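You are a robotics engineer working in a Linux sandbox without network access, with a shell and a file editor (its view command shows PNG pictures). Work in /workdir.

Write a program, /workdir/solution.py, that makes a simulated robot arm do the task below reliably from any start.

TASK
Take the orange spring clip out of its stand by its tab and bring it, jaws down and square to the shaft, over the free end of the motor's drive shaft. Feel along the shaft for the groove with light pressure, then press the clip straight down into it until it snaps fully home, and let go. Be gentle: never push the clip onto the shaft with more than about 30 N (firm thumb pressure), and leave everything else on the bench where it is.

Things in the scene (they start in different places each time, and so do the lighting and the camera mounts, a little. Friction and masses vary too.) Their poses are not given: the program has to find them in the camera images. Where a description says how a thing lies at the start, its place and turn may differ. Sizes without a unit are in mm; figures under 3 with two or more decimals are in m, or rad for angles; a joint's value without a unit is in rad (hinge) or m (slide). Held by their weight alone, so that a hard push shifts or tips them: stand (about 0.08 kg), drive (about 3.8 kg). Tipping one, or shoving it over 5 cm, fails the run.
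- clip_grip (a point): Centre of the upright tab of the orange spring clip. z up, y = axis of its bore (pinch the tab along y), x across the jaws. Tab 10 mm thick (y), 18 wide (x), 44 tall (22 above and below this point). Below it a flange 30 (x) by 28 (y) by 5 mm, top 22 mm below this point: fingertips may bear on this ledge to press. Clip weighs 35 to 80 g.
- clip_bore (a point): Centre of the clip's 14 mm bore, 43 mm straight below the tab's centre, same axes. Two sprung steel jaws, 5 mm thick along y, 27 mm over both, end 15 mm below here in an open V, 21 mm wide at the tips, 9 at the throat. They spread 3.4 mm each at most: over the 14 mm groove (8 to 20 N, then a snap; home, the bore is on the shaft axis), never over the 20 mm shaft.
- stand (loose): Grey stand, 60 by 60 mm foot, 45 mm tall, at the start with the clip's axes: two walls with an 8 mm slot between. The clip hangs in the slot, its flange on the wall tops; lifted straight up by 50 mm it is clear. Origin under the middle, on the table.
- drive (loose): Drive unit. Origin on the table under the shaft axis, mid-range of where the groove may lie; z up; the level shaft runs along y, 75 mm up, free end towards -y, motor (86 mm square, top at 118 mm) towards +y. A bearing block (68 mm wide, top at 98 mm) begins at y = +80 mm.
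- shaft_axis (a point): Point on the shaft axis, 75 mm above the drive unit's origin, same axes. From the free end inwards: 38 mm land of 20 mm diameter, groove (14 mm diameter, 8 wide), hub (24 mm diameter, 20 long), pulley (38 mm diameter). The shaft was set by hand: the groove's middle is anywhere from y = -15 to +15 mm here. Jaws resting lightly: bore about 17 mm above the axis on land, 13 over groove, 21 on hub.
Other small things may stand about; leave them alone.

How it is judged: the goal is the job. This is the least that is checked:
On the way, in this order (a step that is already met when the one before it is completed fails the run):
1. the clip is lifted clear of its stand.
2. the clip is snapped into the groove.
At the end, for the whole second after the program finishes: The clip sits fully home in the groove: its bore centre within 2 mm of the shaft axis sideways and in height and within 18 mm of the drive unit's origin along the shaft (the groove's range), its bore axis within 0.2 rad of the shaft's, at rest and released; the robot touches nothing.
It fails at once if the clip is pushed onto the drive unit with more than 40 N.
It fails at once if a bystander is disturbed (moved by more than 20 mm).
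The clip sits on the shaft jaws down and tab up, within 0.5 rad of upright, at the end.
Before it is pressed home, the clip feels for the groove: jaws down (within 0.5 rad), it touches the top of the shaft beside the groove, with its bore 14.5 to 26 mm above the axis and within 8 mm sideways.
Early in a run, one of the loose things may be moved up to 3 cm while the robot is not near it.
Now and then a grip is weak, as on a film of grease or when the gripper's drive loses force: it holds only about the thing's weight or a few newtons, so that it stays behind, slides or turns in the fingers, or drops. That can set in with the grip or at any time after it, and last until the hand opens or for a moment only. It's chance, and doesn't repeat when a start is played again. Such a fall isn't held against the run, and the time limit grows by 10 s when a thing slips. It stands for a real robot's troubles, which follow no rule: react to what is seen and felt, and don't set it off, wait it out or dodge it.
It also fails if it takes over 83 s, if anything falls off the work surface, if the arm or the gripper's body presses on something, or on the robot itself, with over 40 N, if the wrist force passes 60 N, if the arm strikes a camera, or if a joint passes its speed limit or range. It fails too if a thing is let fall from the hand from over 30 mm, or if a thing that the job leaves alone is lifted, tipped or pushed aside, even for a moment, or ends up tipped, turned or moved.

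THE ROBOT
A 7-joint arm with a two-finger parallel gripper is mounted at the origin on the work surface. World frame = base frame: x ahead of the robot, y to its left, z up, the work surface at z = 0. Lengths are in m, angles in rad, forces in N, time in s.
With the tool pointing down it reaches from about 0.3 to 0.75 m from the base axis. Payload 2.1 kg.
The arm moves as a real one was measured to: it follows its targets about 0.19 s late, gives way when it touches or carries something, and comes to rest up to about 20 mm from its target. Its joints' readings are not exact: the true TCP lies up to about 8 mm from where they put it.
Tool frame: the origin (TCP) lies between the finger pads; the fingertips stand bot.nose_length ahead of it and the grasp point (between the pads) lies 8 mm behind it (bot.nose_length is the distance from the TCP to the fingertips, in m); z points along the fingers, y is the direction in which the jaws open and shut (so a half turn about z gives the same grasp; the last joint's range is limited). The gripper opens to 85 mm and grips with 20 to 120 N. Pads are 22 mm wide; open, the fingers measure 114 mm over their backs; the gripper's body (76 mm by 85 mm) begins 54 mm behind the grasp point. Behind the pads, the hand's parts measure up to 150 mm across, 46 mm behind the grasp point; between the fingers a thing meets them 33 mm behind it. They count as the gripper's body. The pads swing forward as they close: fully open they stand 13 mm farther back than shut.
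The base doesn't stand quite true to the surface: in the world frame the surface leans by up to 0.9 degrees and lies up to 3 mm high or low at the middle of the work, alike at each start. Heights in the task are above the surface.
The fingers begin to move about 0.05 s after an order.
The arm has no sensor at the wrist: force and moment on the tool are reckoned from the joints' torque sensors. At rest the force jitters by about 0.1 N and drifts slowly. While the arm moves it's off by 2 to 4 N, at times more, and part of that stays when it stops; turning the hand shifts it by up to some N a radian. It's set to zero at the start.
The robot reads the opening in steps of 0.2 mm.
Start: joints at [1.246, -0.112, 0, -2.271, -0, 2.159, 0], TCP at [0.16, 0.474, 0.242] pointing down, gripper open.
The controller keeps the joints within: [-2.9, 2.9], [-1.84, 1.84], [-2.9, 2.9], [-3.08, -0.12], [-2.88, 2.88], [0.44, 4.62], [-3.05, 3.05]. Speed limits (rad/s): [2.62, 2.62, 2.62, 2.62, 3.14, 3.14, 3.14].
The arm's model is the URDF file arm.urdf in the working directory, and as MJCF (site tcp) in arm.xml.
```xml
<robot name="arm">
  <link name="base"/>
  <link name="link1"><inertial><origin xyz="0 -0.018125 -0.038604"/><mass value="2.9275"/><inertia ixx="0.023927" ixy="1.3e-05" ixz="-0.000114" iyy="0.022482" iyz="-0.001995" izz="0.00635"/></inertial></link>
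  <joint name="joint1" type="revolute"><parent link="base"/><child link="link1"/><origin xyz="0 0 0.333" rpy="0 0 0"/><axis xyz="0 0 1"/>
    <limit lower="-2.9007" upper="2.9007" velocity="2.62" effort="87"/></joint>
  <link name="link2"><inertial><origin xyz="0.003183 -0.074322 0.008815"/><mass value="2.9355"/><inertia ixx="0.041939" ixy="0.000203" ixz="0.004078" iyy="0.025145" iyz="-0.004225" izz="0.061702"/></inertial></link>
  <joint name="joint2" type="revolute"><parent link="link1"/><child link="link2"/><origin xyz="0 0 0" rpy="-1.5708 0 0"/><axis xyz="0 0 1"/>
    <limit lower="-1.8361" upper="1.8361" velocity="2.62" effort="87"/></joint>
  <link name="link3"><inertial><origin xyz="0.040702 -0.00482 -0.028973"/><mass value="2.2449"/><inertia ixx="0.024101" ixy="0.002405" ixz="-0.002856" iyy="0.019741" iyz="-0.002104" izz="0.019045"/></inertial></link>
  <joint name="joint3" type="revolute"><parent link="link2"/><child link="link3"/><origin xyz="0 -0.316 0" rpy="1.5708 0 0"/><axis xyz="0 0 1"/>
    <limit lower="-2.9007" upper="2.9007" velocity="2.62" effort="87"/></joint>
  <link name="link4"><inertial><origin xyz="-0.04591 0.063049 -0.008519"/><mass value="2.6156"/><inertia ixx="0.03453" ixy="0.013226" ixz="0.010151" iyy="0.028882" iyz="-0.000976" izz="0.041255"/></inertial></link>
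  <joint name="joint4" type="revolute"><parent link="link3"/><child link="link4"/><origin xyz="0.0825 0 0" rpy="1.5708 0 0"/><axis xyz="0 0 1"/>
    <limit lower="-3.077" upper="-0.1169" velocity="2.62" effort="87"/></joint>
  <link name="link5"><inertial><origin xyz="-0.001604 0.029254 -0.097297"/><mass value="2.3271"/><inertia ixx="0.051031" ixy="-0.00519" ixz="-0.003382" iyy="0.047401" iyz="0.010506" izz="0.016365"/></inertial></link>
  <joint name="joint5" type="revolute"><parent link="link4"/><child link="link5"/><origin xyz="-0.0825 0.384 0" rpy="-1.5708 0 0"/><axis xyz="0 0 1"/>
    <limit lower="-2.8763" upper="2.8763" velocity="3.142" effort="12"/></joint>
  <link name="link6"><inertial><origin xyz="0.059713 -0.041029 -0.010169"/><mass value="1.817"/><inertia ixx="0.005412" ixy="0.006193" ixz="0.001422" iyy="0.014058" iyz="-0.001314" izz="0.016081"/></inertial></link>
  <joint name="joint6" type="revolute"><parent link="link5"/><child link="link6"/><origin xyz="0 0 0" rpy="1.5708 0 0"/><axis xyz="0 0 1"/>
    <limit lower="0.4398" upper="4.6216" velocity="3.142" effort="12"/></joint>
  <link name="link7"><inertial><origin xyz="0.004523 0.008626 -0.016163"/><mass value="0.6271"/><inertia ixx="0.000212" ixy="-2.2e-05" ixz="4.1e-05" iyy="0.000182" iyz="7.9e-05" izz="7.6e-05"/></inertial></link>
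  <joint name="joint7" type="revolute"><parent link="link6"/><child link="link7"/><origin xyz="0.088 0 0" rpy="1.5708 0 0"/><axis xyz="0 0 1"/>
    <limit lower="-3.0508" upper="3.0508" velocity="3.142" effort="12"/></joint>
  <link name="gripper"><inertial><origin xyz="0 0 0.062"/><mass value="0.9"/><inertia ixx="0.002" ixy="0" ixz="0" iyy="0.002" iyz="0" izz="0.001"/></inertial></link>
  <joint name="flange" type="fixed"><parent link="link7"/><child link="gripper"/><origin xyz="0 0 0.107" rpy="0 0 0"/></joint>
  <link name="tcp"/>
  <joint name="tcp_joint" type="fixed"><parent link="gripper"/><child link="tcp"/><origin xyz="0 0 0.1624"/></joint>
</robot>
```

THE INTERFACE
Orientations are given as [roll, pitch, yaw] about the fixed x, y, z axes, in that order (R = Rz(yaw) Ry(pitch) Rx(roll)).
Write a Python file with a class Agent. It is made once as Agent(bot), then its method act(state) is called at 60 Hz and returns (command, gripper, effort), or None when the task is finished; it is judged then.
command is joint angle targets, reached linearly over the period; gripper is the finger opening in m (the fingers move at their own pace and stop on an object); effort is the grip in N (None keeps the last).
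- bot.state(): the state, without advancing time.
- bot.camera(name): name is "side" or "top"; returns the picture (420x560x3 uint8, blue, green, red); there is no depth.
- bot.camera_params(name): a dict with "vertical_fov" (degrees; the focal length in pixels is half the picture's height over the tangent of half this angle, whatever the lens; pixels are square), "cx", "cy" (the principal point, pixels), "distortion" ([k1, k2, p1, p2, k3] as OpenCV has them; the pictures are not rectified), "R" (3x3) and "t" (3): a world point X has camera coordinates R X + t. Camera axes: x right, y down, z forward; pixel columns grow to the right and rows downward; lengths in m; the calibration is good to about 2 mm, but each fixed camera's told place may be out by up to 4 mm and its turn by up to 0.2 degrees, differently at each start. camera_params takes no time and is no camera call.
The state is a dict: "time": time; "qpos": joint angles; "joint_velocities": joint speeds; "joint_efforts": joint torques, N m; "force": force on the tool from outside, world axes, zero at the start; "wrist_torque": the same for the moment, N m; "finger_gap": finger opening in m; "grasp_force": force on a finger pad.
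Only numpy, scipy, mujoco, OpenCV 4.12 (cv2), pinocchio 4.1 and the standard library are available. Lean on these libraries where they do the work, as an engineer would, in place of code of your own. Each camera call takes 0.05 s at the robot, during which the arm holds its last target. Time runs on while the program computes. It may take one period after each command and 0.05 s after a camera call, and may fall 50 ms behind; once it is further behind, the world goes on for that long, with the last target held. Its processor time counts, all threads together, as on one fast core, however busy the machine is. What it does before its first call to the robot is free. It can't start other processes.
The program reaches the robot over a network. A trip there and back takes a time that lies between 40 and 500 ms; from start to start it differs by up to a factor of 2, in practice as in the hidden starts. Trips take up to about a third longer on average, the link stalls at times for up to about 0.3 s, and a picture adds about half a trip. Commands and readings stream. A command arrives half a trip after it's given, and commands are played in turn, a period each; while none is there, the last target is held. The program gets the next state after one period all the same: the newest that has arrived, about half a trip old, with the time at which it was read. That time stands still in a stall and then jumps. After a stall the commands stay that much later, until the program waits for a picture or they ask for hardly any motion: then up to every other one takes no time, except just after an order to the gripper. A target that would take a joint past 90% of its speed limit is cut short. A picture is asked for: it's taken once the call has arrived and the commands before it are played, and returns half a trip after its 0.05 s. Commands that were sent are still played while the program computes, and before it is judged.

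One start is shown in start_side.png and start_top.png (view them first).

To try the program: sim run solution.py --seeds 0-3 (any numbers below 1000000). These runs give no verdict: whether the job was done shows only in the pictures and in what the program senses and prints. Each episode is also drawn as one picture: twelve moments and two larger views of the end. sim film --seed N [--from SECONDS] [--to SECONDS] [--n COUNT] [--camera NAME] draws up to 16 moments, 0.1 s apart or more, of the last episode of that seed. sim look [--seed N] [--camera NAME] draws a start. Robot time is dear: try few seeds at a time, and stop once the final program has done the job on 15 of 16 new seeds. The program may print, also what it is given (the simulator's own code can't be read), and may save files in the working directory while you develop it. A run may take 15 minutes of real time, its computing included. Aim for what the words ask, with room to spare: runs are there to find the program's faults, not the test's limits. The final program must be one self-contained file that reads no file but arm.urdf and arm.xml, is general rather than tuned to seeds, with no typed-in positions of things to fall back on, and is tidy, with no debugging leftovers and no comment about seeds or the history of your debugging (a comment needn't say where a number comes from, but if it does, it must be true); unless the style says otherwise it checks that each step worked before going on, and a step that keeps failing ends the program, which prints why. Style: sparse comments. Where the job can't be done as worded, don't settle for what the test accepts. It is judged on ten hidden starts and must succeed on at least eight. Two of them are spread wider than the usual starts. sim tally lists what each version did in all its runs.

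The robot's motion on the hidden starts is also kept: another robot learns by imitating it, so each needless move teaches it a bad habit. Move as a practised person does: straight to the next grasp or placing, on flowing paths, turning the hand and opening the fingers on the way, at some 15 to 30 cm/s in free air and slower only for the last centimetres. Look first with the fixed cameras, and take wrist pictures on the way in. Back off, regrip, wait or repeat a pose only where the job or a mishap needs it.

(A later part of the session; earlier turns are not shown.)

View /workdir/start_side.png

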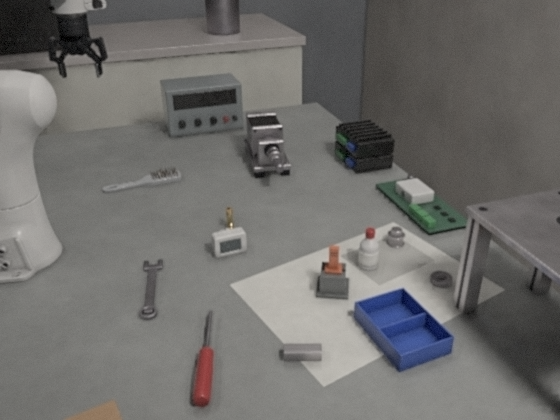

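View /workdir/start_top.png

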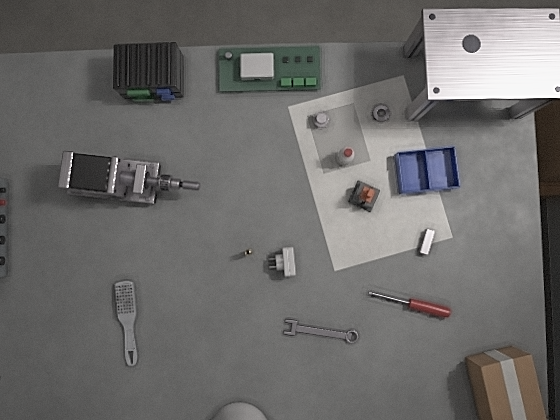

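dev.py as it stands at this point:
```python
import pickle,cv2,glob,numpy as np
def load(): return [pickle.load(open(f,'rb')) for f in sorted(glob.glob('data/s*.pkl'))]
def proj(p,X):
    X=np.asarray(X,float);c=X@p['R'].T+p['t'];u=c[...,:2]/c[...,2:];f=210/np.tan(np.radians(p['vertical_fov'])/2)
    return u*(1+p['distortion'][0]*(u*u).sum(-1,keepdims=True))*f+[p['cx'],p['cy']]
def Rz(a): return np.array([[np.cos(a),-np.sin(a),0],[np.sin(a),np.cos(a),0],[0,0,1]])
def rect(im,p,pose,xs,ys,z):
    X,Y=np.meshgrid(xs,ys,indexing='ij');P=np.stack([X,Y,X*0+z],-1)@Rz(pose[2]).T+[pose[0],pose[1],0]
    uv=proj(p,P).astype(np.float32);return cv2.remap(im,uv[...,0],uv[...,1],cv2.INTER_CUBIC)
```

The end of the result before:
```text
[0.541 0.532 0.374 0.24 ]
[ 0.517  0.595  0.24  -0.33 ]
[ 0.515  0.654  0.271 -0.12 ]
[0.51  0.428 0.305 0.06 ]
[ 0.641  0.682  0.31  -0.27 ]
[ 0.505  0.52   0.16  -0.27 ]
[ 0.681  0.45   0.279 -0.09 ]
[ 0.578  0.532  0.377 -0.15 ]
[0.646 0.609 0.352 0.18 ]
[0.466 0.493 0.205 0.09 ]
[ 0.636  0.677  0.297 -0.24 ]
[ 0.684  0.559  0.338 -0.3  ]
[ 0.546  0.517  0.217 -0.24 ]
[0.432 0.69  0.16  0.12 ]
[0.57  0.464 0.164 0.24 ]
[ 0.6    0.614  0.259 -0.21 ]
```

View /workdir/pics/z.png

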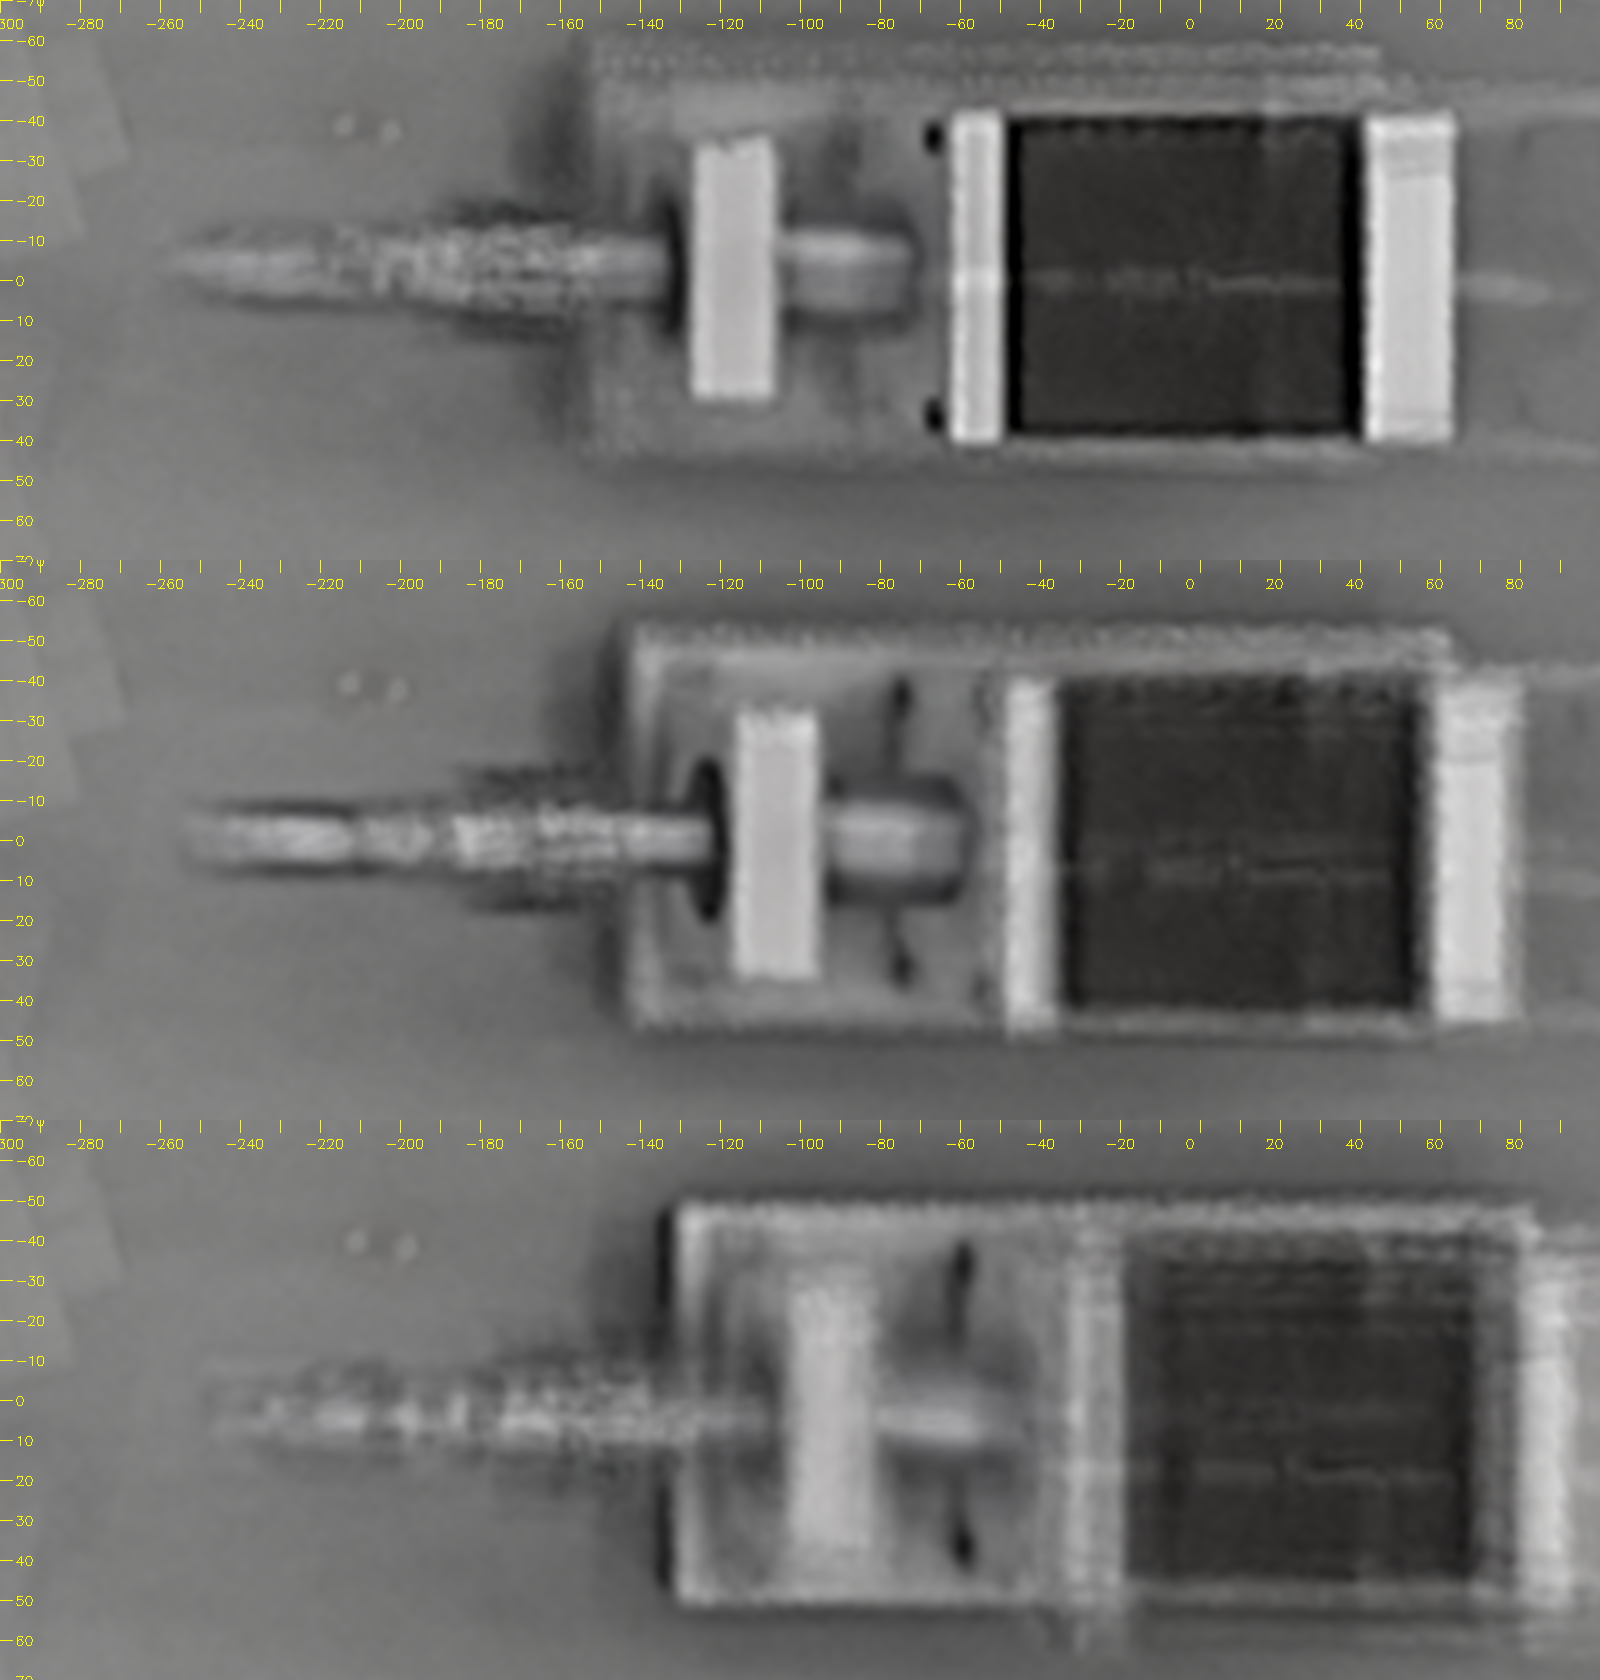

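```bash
cd /workdir; cat > m2.py <<'E'
from dev import *
D=load();rows=[]
for d in D:
    r=[]
    for c in('top','side'):
        im=d[c];h=cv2.cvtColor(cv2.GaussianBlur(im,(0,0),.8),cv2.COLOR_BGR2HSV)
        m=((h[...,0]>=6)&(h[...,0]<=14)&(h[...,1]>105)).astype(np.uint8)
        m[:100]=0;m[340:]=0;m[:,450:]=0
        n,l,st,ce=cv2.connectedComponentsWithStats(m);k=1+np.argmax(st[1:,4]);x,y=ce[k].astype(int)
        print(c,st[1:,4],np.percentile(h[l==k],[10,50,90],axis=0).T.tolist())
        y+=10*(c=='side');R=26 if c=='top' else 34
        r.append(cv2.resize(im[y-R:y+R,x-R:x+R],(330,330),interpolation=cv2.INTER_CUBIC))
    rows.append(np.hstack(r))
rows+=[rows[0]*0]*2
cv2.imwrite('pics/z.png',np.clip(np.vstack([np.hstack(rows[i:i+3]) for i in range(0,18,3)])*1.4,0,255))
E
python m2.py
```

View /workdir/pics/z.png

```text
top [72] [[8.0, 9.0, 9.0], [109.0, 119.5, 128.0], [133.0, 142.0, 163.8]]
side [156] [[8.0, 8.0, 9.0], [109.0, 119.0, 140.5], [94.0, 103.0, 128.0]]
top [86] [[9.0, 9.0, 10.0], [110.0, 117.5, 127.0], [113.5, 156.5, 176.0]]
side [10 76] [[9.0, 9.0, 9.0], [108.5, 120.0, 136.0], [76.5, 104.5, 119.0]]
top [91] [[8.0, 8.0, 8.0], [108.0, 115.0, 127.0], [121.0, 134.0, 156.0]]
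side [165] [[7.0, 7.0, 8.0], [108.0, 119.0, 150.0], [86.0, 98.0, 118.0]]
top [80  3] [[8.0, 9.0, 9.0], [107.0, 118.0, 126.10000000000001], [122.6, 138.5, 152.10000000000002]]
side [67] [[8.0, 8.0, 9.0], [107.0, 123.0, 148.4], [77.6, 89.0, 100.0]]
top [77] [[7.0, 8.0, 8.0], [108.0, 115.0, 135.0], [103.4, 147.0, 174.0]]
side [13 58] [[7.0, 7.0, 8.0], [106.7, 114.5, 126.0], [113.0, 134.0, 156.3]]
top [85] [[9.0, 9.0, 10.0], [110.4, 119.0, 128.0], [117.4, 136.0, 161.20000000000002]]
side [101   1] [[9.0, 9.0, 10.0], [109.0, 118.0, 136.0], [92.0, 100.0, 112.0]]
top [27] [[9.0, 9.0, 10.0], [107.0, 115.0, 121.80000000000001], [130.0, 134.0, 149.20000000000002]]
side [166] [[9.0, 10.0, 10.0], [109.0, 121.0, 148.5], [77.0, 91.0, 112.5]]
top [86] [[9.0, 10.0, 10.0], [108.0, 115.0, 137.5], [119.5, 136.5, 166.0]]
side [36] [[9.0, 9.0, 10.0], [108.0, 114.5, 123.5], [109.0, 115.5, 130.0]]
top [78] [[9.0, 10.0, 10.0], [108.7, 117.0, 133.0], [94.7, 146.0, 157.0]]
side [11 61] [[9.0, 9.0, 9.0], [107.0, 112.0, 118.0], [149.0, 154.0, 163.0]]
top [87  4] [[8.0, 9.0, 9.0], [110.0, 123.0, 134.4], [111.2, 155.0, 173.4]]
side [ 4 47] [[8.0, 8.0, 8.0], [107.0, 115.0, 124.0], [104.0, 110.0, 119.6]]
top [48] [[7.0, 7.0, 8.0], [108.0, 115.0, 124.0], [96.0, 106.0, 121.0]]
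Traceback (most recent call last):
  File "/workdir/m2.py", line 9, in <module>
    n,l,st,ce=cv2.connectedComponentsWithStats(m);k=1+np.argmax(st[1:,4]);x,y=ce[k].astype(int)
                                                      ~~~~~~~~~^^^^^^^^^^
ValueError: attempt to get argmax of an empty sequence
```

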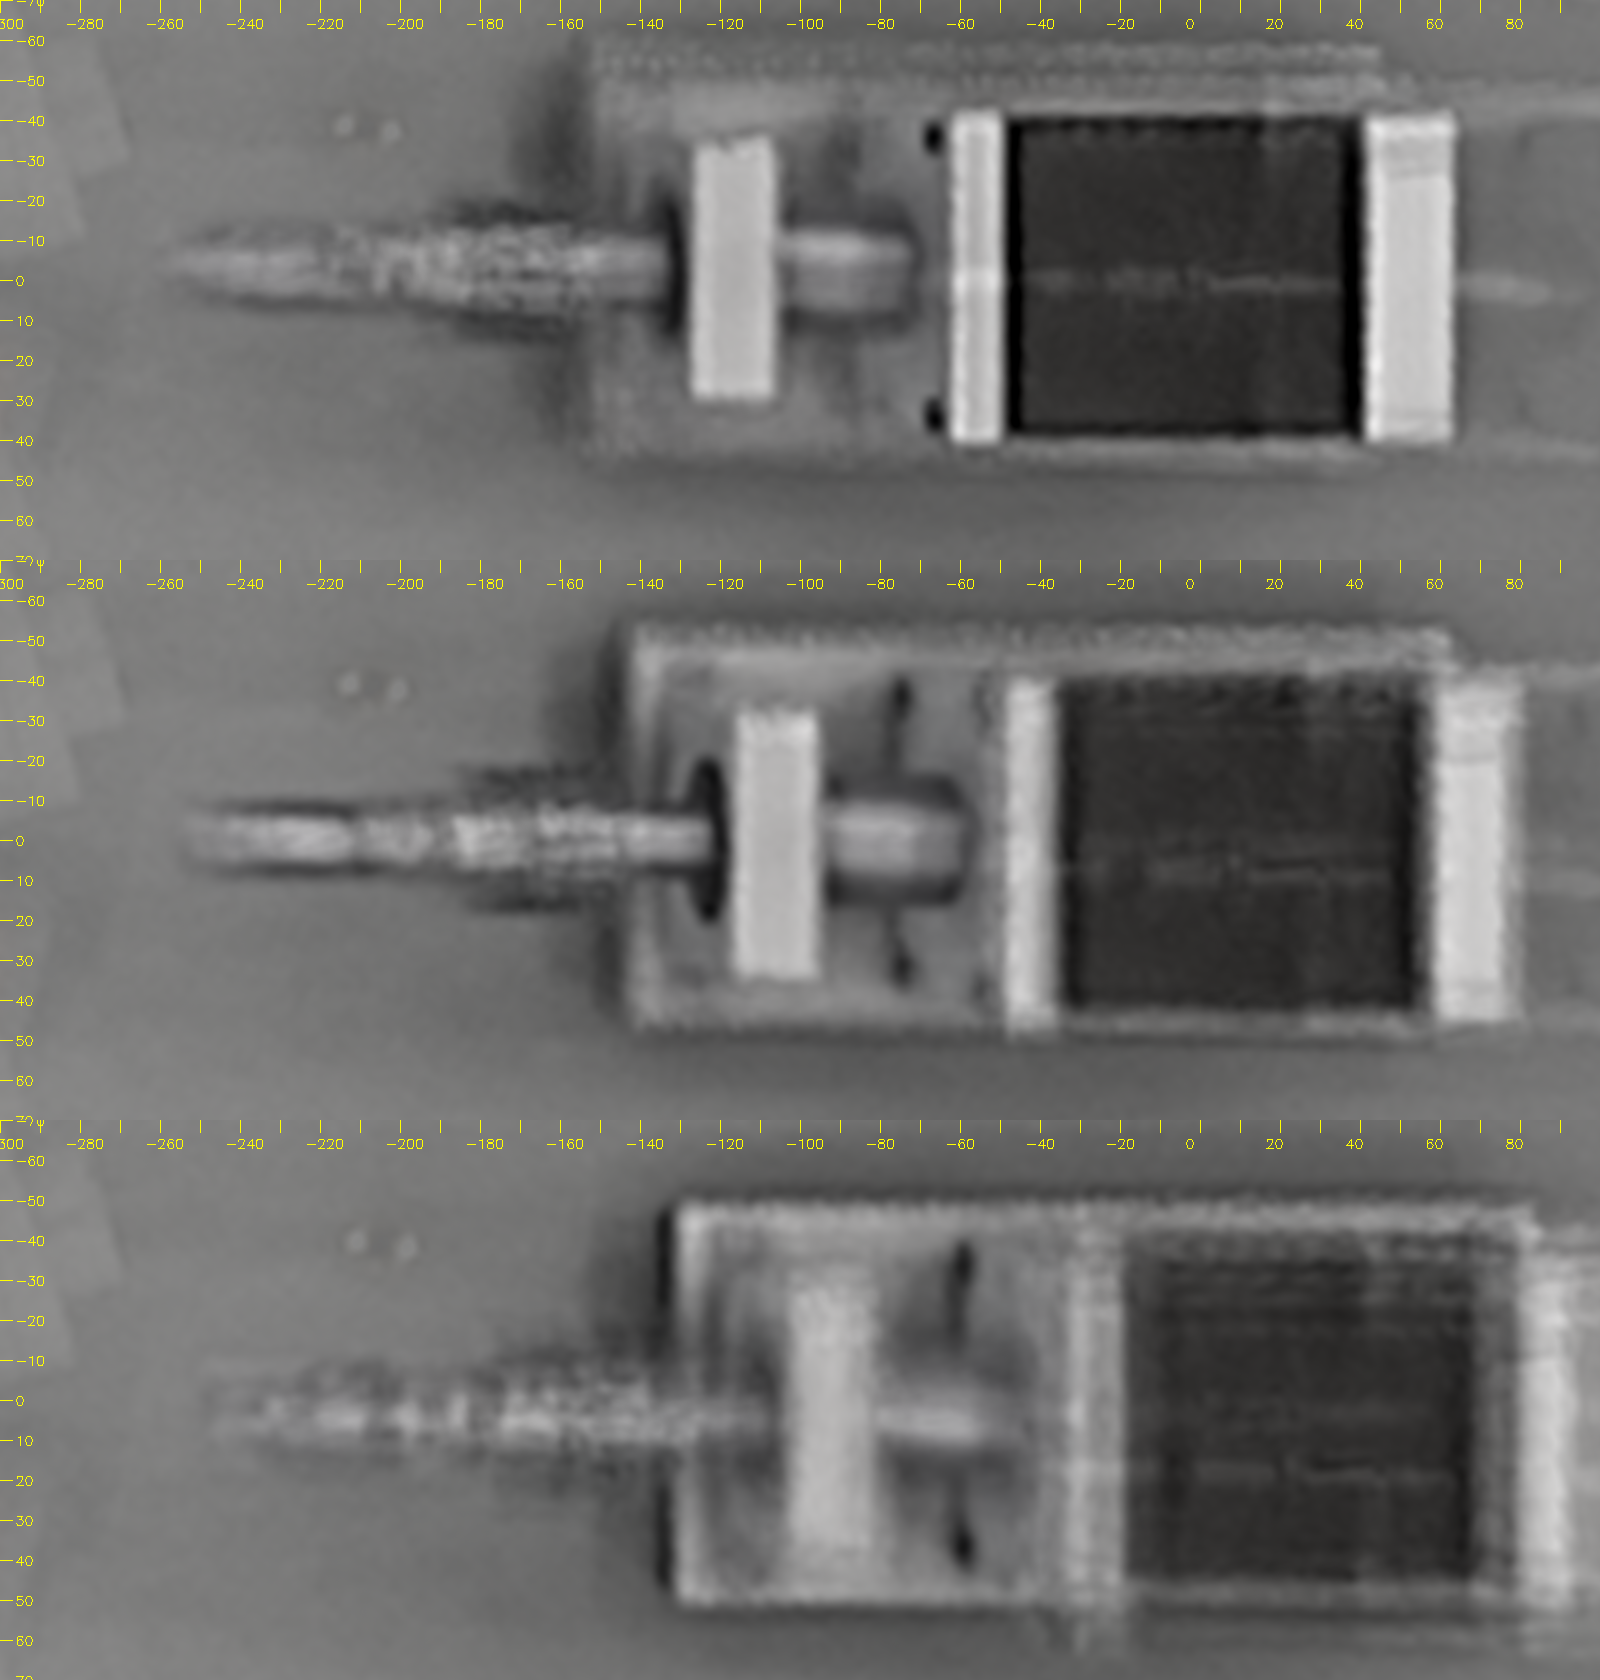

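```bash
cd /workdir; sed -i 's/>105/>70/; s/>=6)/>=5)/; s/\[10,50,90\]/[50]/' m2.py; python m2.py
```

View /workdir/pics/z.png

```text
top [178] [[9.0], [99.0], [137.0]]
side [282] [[8.0], [109.0], [107.0]]
top [178] [[9.0], [105.0], [145.0]]
side [239] [[9.0], [100.0], [111.0]]
top [179] [[8.0], [106.0], [130.0]]
side [295] [[7.0], [108.0], [100.0]]
top [171] [[9.0], [105.0], [130.0]]
side [234] [[8.0], [95.5], [93.0]]
top [172] [[8.0], [102.0], [141.5]]
side [  1 644 262] [[11.0], [92.0], [71.0]]
top [184] [[9.0], [104.0], [131.0]]
side [227] [[9.0], [102.0], [104.0]]
top [142] [[9.0], [93.0], [137.5]]
side [300] [[10.0], [109.0], [95.0]]
top [171] [[9.0], [106.0], [130.0]]
side [203] [[9.0], [91.0], [117.0]]
top [170] [[9.0], [103.0], [128.0]]
side [232] [[9.0], [98.5], [154.0]]
top [181] [[9.0], [107.0], [139.0]]
side [212] [[8.0], [97.0], [113.0]]
top [154] [[7.0], [95.5], [105.5]]
side [711 230] [[12.0], [89.0], [70.0]]
top [  1 177] [[8.0], [105.0], [142.0]]
side [  8 250] [[8.0], [92.0], [134.0]]
top [167] [[9.0], [97.0], [117.0]]
side [314] [[10.0], [108.0], [139.0]]
top [149] [[9.0], [93.0], [120.0]]
side [264] [[9.0], [103.0], [99.5]]
top [152] [[8.0], [107.5], [131.5]]
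side [243] [[8.0], [103.0], [131.0]]
top [129] [[7.0], [90.0], [113.0]]
side [1004  384] [[12.0], [103.0], [63.0]]
[ WARN:0@10.164] global loadsave.cpp:1063 imwrite_ Unsupported depth image for selected encoder is fallbacked to CV_8U.
```

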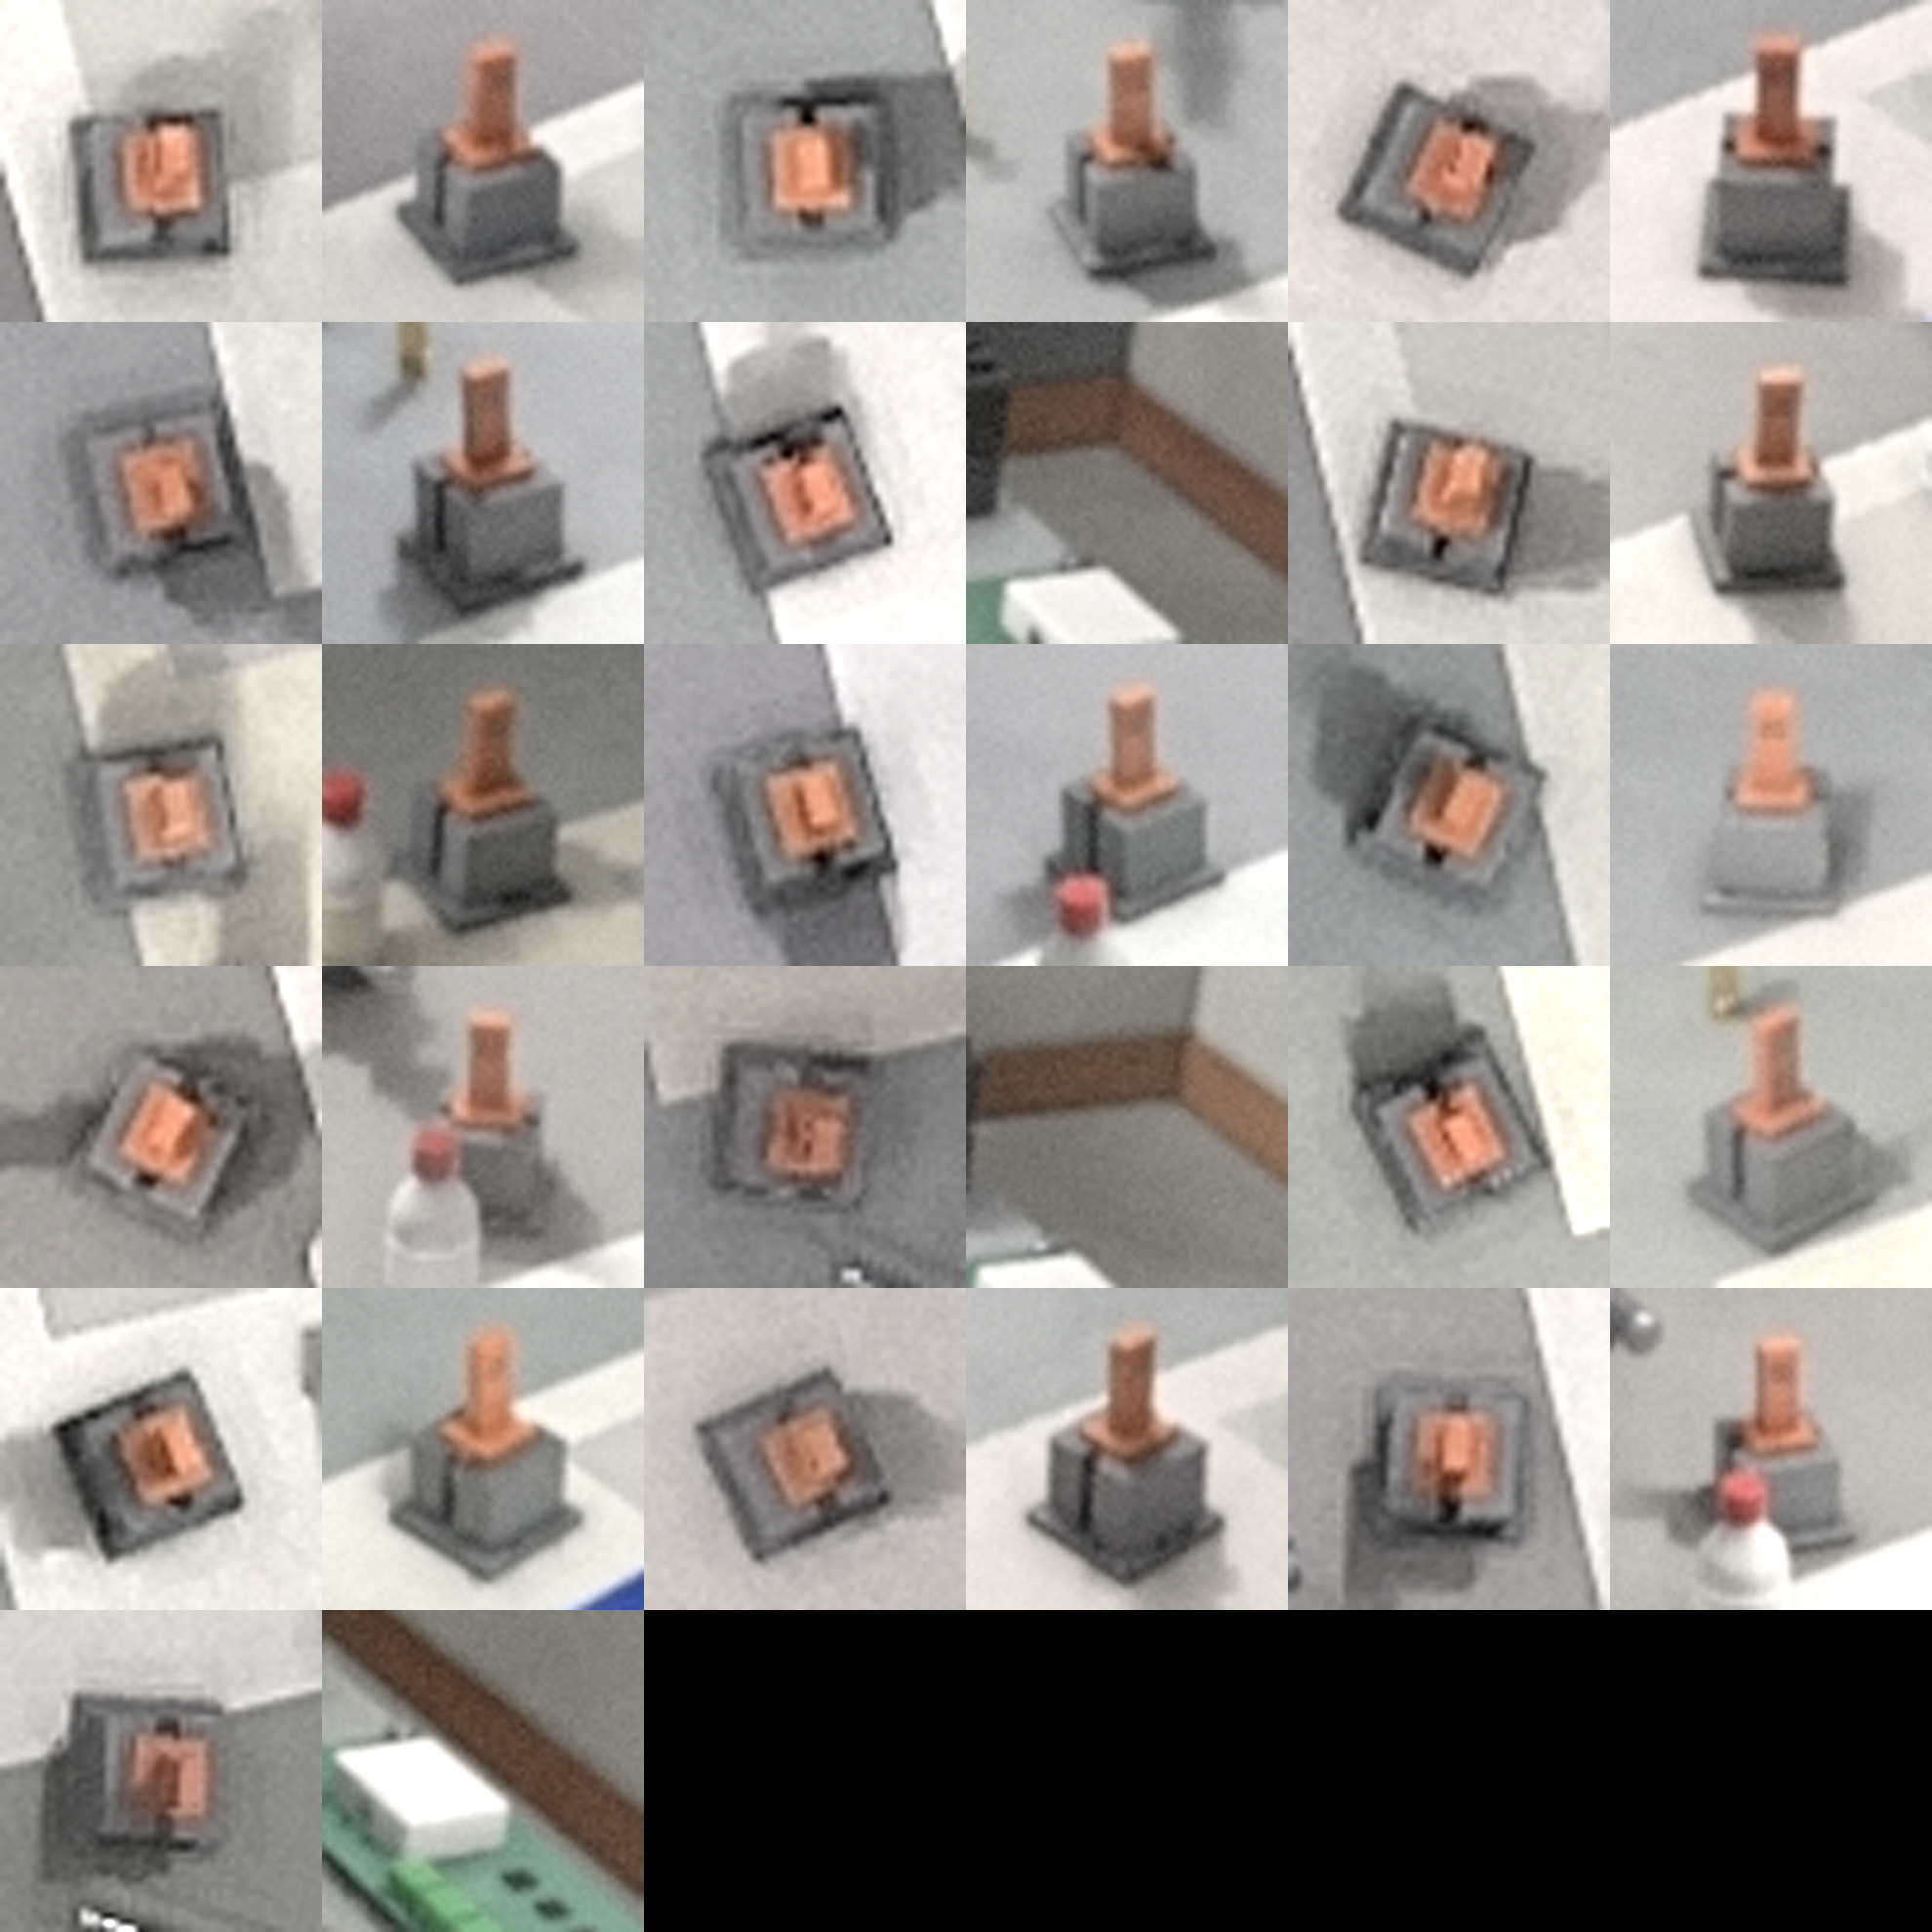

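```bash
cd /workdir; cat > p_vision.py <<'E'
"""Takes the spring clip from its stand, feels for the shaft's groove and snaps the clip into it."""
import itertools
from collections import deque

import cv2
import numpy as np
import pinocchio as pin
from scipy.interpolate import BSpline
from scipy.optimize import least_squares, minimize
from scipy.spatial.transform import Rotation
from scipy.special import expit

cv2.setNumThreads(1)

MM = 1e-3
DT = 1 / 60
UP = np.array([0.0, 0.0, 1.0])


class Failure(Exception):
    """A step cannot be done; the message says why."""


def rot_z(angle):
    c, s = np.cos(angle), np.sin(angle)
    return np.array([[c, -s, 0], [s, c, 0], [0, 0, 1]])


def box(x, y, z):
    """Corners in m of a box whose extents are given in mm."""
    return np.array(list(itertools.product(x, y, z))) * MM


def flat(half_width, y0, y1, z, polarity):
    """Edges of a level rectangle that is brighter (+1) or darker (-1) than its surroundings."""
    corners = [(-half_width, y0, z), (half_width, y0, z), (half_width, y1, z), (-half_width, y1, z)]
    return [(corners[i], corners[(i + 1) % 4], polarity) for i in range(4)]


def mirrored(a, b, polarity=0):
    return [(a, b, polarity), ((-b[0], *b[1:]), (-a[0], *a[1:]), polarity)]


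class View:
    """One picture and the camera that took it."""

    def __init__(self, image, params):
        self.image = image
        self.R, self.t = np.asarray(params["R"]), np.asarray(params["t"])
        self.focal = image.shape[0] / 2 / np.tan(np.radians(params["vertical_fov"]) / 2)
        self.K = np.array([[self.focal, 0, params["cx"]], [0, self.focal, params["cy"]], [0, 0, 1]])
        self.distortion = np.asarray(params["distortion"], float)
        self.eye = -self.R.T @ self.t
        self.colour = image.astype(np.float32)
        self.grey = np.log(cv2.cvtColor(self.colour, cv2.COLOR_BGR2GRAY) + 15)
        smooth = cv2.GaussianBlur(self.grey, (0, 0), 0.7)
        self.gradient = np.dstack(np.gradient(smooth)[::-1])

    def project(self, points):
        cam = points @ self.R.T + self.t
        u = cam[..., :2] / cam[..., 2:]
        r2 = (u * u).sum(-1, keepdims=True)
        k1, k2, p1, p2, k3 = self.distortion
        skew = 2 * u * (u @ [p2, p1])[..., None] + r2 * [p2, p1]
        return (u * (1 + r2 * (k1 + r2 * (k2 + r2 * k3))) + skew) * self.focal + self.K[:2, 2]

    def at_height(self, pixel, z):
        u = cv2.undistortPoints(np.array([[pixel]], float), self.K, self.distortion)[0, 0]
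        ray = self.R.T @ np.append(u, 1)
        return self.eye + ray * (z - self.eye[2]) / ray[2]

    def ray(self, point):
        return (point - self.eye) / np.linalg.norm(point - self.eye)

    def sample(self, layer, pixels):
        return cv2.remap(layer, pixels.astype(np.float32), None, cv2.INTER_LINEAR, borderMode=cv2.BORDER_REPLICATE)

    def orange(self):
        """Per pixel, about 1 on the clip's colour and 0 on grey, red and yellow."""
        b, g, r = cv2.split(cv2.GaussianBlur(self.colour, (0, 0), 0.6))
        hue = (g - b) / np.maximum(r - b, 1)
        return np.clip((r - b) / (r + 10) / 0.42, 0, 1.2) * expit((hue - 0.1) * 25) * expit((0.58 - hue) * 25)


class Edges:
    """Straight edges in mm as (start, end, polarity); +1 is brighter on the left, 0 either way."""

    def __init__(self, edges, samples=12):
        start, end, self.polarity = (np.array(column, float) for column in zip(*edges))
        share = np.linspace(0.08, 0.92, samples)[None, :, None]
        self.points = (start[:, None] + share * (end - start)[:, None]) * MM
        self.weight = np.sqrt(np.linalg.norm(end - start, axis=1))

    def score(self, view, position, yaw):
        pixels = view.project(self.points @ rot_z(yaw).T + position)
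        along = pixels[:, -1] - pixels[:, 0]
        left = along[:, ::-1] * [1, -1] / np.linalg.norm(along, axis=1, keepdims=True)
        step = (view.sample(view.gradient, pixels).mean(1) * left).sum(1)
        step = np.where(self.polarity == 0, np.abs(step), step * self.polarity)
        return np.average(np.arcsinh(step / 0.04), weights=self.weight)


def climb(score, start, steps):
    simplex = np.vstack([np.zeros(len(steps)), np.eye(len(steps))])
    best = minimize(lambda u: -score(start + u * steps), simplex[0], method="Nelder-Mead",
                    options={"initial_simplex": simplex, "xatol": 0.05, "fatol": 1e-2})
    return start + best.x * steps, -best.fun


def cover(view, solids, pixels, blur=0.55):
    """Share of each pixel that the convex solids cover."""
    distance = np.full(len(pixels), np.inf)
    for corners in view.project(solids):
        hull = corners[cv2.convexHull(corners.astype(np.float32), returnPoints=False)[:, 0]]
        along = np.roll(hull, -1, 0) - hull
        outward = along[:, ::-1] * [1, -1] / (np.linalg.norm(along, axis=1, keepdims=True) + 1e-9)
        distance = np.minimum(distance, (outward @ pixels.T - (outward * hull).sum(1)[:, None]).max(0))
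    return expit(-distance / blur)


def window(view, points, margin):
    """Pixel coordinates and array index of the part of the picture around the points."""
    pixels = view.project(points.reshape(-1, 3))
    size = np.array(view.image.shape[1::-1])
    low = np.clip(pixels.min(0) - margin, 0, size - 2).astype(int)
    high = np.clip(pixels.max(0) + margin, low + 1, size - 1).astype(int)
    rows, columns = np.mgrid[low[1]:high[1] + 1, low[0]:high[0] + 1].reshape(2, -1)
    return np.column_stack([columns, rows]).astype(float), (rows, columns)


# Clip frame: origin at the centre of the tab.
CLIP = np.array([box((-9, 9), (-5, 5), (-22, 22)), box((-15, 15), (-14, 14), (-27, -22))])
TAB_IN_STAND = 72 * MM
BORE_BELOW_TAB = 43 * MM

SHAFT_HEIGHT = 75 * MM
MOTOR_Y = 200 * MM
DRIVE_TOPS = flat(42, 140, 153, 118, 1) + flat(41, 153, 244, 117, -1) + flat(42, 244, 265, 118, 1) \
    + flat(33, 80, 101, 98, 1)
DRIVE_FROM_ABOVE = Edges(DRIVE_TOPS + mirrored((50, 72, 20), (50, 140, 20))
                         + mirrored((10, -25, 75), (10, 20, 75)) + mirrored((10, 45, 75), (10, 70, 75)))


def orange_blobs(view):
    """Centres of the orange patches of about the clip's size, largest first."""
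    mask = (view.orange() > 0.55).astype(np.uint8)
    _, _, stats, centres = cv2.connectedComponentsWithStats(mask)
    order = np.argsort(-stats[:, cv2.CC_STAT_AREA])
    return [centres[i] for i in order if 40 < stats[i, cv2.CC_STAT_AREA] < 600]


def fit_standing_clip(views, position, yaws):
    """Fits the upright clip's outline; gives its place as each camera sees it, its yaw and the misfit."""
    parts = []
    for view in views:
        pixels, index = window(view, CLIP + position, 9)
        parts.append((view, pixels, view.orange()[index]))

    def misfit(u):
        solids = CLIP @ rot_z(u[0]).T + position
        residuals = []
        for (view, pixels, seen), shift in zip(parts, u[1:].reshape(-1, 2)):
            drawn = cover(view, solids + np.append(shift, 0), pixels)
            gain = np.clip(drawn @ seen / (drawn @ drawn + 1e-6), 0.7, 1.3)
            residuals.append((drawn * gain - seen) / np.linalg.norm(drawn))
        return np.concatenate(residuals)

    scale = [0.1] + [2 * MM] * 2 * len(views)
    fits = [least_squares(misfit, np.append(yaw, np.zeros(2 * len(views))), x_scale=scale, xtol=1e-3, ftol=1e-3,
                          max_nfev=15) for yaw in yaws]
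    best = min(fits, key=lambda fit: fit.cost)
    places = [position + np.append(shift, 0) for shift in best.x[1:].reshape(-1, 2)]
    return places, (best.x[0] + np.pi / 2) % np.pi - np.pi / 2, 2 * best.cost / len(views)


def find_motor(top):
    """Rough drive pose (x, y, yaw) from the black motor between its bright caps."""
    cell = 5 * MM
    xs, ys = np.arange(0.2, 0.9, cell), np.arange(-0.35, 0.65, cell)
    grid = np.stack(np.meshgrid(xs, ys, [0.118], indexing="ij"), -1)[:, :, 0]
    plan = top.sample(cv2.GaussianBlur(top.grey, (0, 0), 1.0), top.project(grid))
    offsets = np.stack(np.meshgrid(*[np.arange(-26, 27) * cell] * 2, [0], indexing="ij"), -1)[:, :, 0]
    contrast = np.sqrt(np.maximum(cv2.blur(plan ** 2, (27, 27)) - cv2.blur(plan, (27, 27)) ** 2, 0)) + 0.1
    found = []
    for yaw in np.arange(-1.2, 1.21, 0.1):
        x, y, _ = np.moveaxis(offsets @ rot_z(yaw) / MM + [0, MOTOR_Y / MM, 0], -1, 0)
        dark = (abs(x) < 41) & (y > 153) & (y < 244)
        bright = ((abs(x) < 42) & (y > 140) & (y < 265) & ~dark) | ((abs(x) < 33) & (y > 80) & (y < 101))
        beside = (abs(x) > 43) & (abs(x) < 55) & (y > 140) & (y < 265)
        kernel = 0.8 * bright / bright.sum() + 0.2 * beside / beside.sum() - dark / dark.sum()
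        response = cv2.filter2D(plan, -1, kernel.astype(np.float32)) / contrast
        i, j = np.unravel_index(response.argmax(), response.shape)
        origin = grid[i, j] - rot_z(yaw)[:, 1] * MOTOR_Y
        found.append((response[i, j], origin[0], origin[1], yaw))
    return [np.array(pose[1:]) for pose in sorted(found, reverse=True)[:4]]


def fit_drive(top, guesses):
    """Drive origin, yaw and quality of fit in the top picture."""
    def origin(u):
        return np.array([u[0], u[1], 0]) - rot_z(u[2])[:, 1] * MOTOR_Y

    fits = []
    for x, y, yaw in guesses:
        start = np.array([x - np.sin(yaw) * MOTOR_Y, y + np.cos(yaw) * MOTOR_Y, yaw])
        fits.append(climb(lambda u: DRIVE_FROM_ABOVE.score(top, origin(u), u[2]), start, np.array([2 * MM, 2 * MM, 0.03])))
    best, quality = max(fits, key=lambda fit: fit[1])
    return origin(best), best[2], quality
E
cat > t1.py <<'E'
from p_vision import *
from dev import load,rect
import time,pickle
D=load();out=[];P=[]
for d in D:
    t0=time.process_time()
    top=View(d['top'],d['top_p']);side=View(d['side'],d['side_p']);t1=time.process_time()
    B=orange_blobs(top)
    p=top.at_height(B[0],.06);p[2]=TAB_IN_STAND
    pl,yaw,c=fit_standing_clip([top,side],p,[-.8,0,.8]);t2=time.process_time()
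    g=find_motor(top);t3=time.process_time()
    o,a,q=fit_drive(top,g);t4=time.process_time()
    print(len(B),np.round(pl[0]*1e3),np.round((pl[1]-pl[0])*1e3,1)[:2],round(yaw,2),round(c,3),'|',np.round(o*1e3)[:2],round(a,3),round(q,2),np.round(np.diff([t0,t1,t2,t3,t4]),2))
    P.append((pl,yaw,o,a))
    im=rect(d['top'],d['top_p'],(o[0],o[1],a),np.arange(-.05,.05,.0005),np.arange(-.07,.25,.0005),.075)
    im[100,::8]=(0,255,255);im[::8,140]=(0,255,255);out.append(im)
out+=[im*0]*2
cv2.imwrite('pics/z.png',cv2.convertScaleAbs(np.vstack([np.hstack(out[i:i+3]) for i in range(0,18,3)]),alpha=1.3))
pickle.dump(P,open('data/P.pkl','wb'))
E
python t1.py
```

View /workdir/pics/z.png

```text
2 [ 916. -804.   72.] [0. 0.] 0.0 5.925054574541689e+205 | [585. 188.] 0.296 2.22 [0.34 0.22 0.17 0.04]
1 [ 491. -140.   72.] [-4.9 -7.1] 0.01 0.068 | [527.  49.] -0.359 1.91 [0.01 0.17 0.18 0.04]
2 [ 543. -296.   72.] [0.8 1.1] -0.64 0.11 | [628.  69.] -0.121 2.42 [0.01 0.18 0.15 0.03]
1 [ 424. -191.   72.] [-1.9 -6.4] 0.16 0.058 | [441. 101.] 0.046 2.5 [0.   0.13 0.14 0.04]
2 [ 554. -742.   72.] [-5. -4.] -0.02 0.473 | [638. 115.] -0.253 2.28 [0.01 0.08 0.15 0.03]
2 [ 655. -212.   72.] [-3.3  2.3] -0.13 0.106 | [517. 126.] -0.237 2.65 [0.01 0.15 0.15 0.03]
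5 [ 571. -755.   72.] [-15.3  39.9] 0.7 4346.473 | [434.  79.] -0.066 2.08 [0.01 0.15 0.15 0.03]
1 [ 518. -178.   72.] [-2.6  1.4] 0.23 0.063 | [505. 178.] -0.158 2.31 [0.01 0.15 0.14 0.03]
2 [ 567. -760.   72.] [ 2.8 15.7] 0.78 0.825 | [644. 152.] 0.184 2.28 [0.   0.07 0.14 0.05]
1 [ 553. -128.   72.] [-10.4  -2.8] -0.6 0.134 | [527.   3.] 0.172 2.46 [0.01 0.16 0.14 0.04]
1 [ 373. -288.   72.] [-0.4  4.5] -0.03 0.052 | [634. 101.] -0.195 2.19 [0.   0.13 0.17 0.04]
2 [ 559. -744.   72.] [ 9.8 16.9] -0.33 0.468 | [501. 146.] -0.279 2.28 [0.01 0.18 0.17 0.02]
1 [ 567. -254.   72.] [-6.4 -0.2] 0.43 0.079 | [483.  17.] -0.193 2.56 [0.01 0.2  0.15 0.04]
3 [ 655. -758.   72.] [  1.3 -31.8] -0.03 0.703 | [704. 127.] -0.111 2.5 [0.01 0.08 0.16 0.03]
1 [ 560. -140.   72.] [-1.4 -7.5] 0.02 0.078 | [506. -36.] 0.221 2.37 [0.01 0.13 0.15 0.04]
2 [ 389. -334.   72.] [-2.7 -4.5] -0.03 0.051 | [560.  65.] -0.268 2.33 [0.01 0.17 0.16 0.05]
numpy/linalg/_linalg.py:2792: RuntimeWarning: overflow encountered in dot
  sqnorm = x.dot(x)
scipy/optimize/_lsq/common.py:141: RuntimeWarning: invalid value encountered in scalar multiply
  alpha = max(0.001 * alpha_upper, (alpha_lower * alpha_upper)**0.5)
scipy/optimize/_lsq/common.py:115: RuntimeWarning: overflow encountered in square
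  phi_prime = -np.sum(suf ** 2 / denom**3) / p_norm
scipy/optimize/_lsq/common.py:115: RuntimeWarning: invalid value encountered in divide
  phi_prime = -np.sum(suf ** 2 / denom**3) / p_norm
/workdir/p_vision.py:165: RuntimeWarning: divide by zero encountered in divide
  residuals.append((drawn * gain - seen) / np.linalg.norm(drawn))
```

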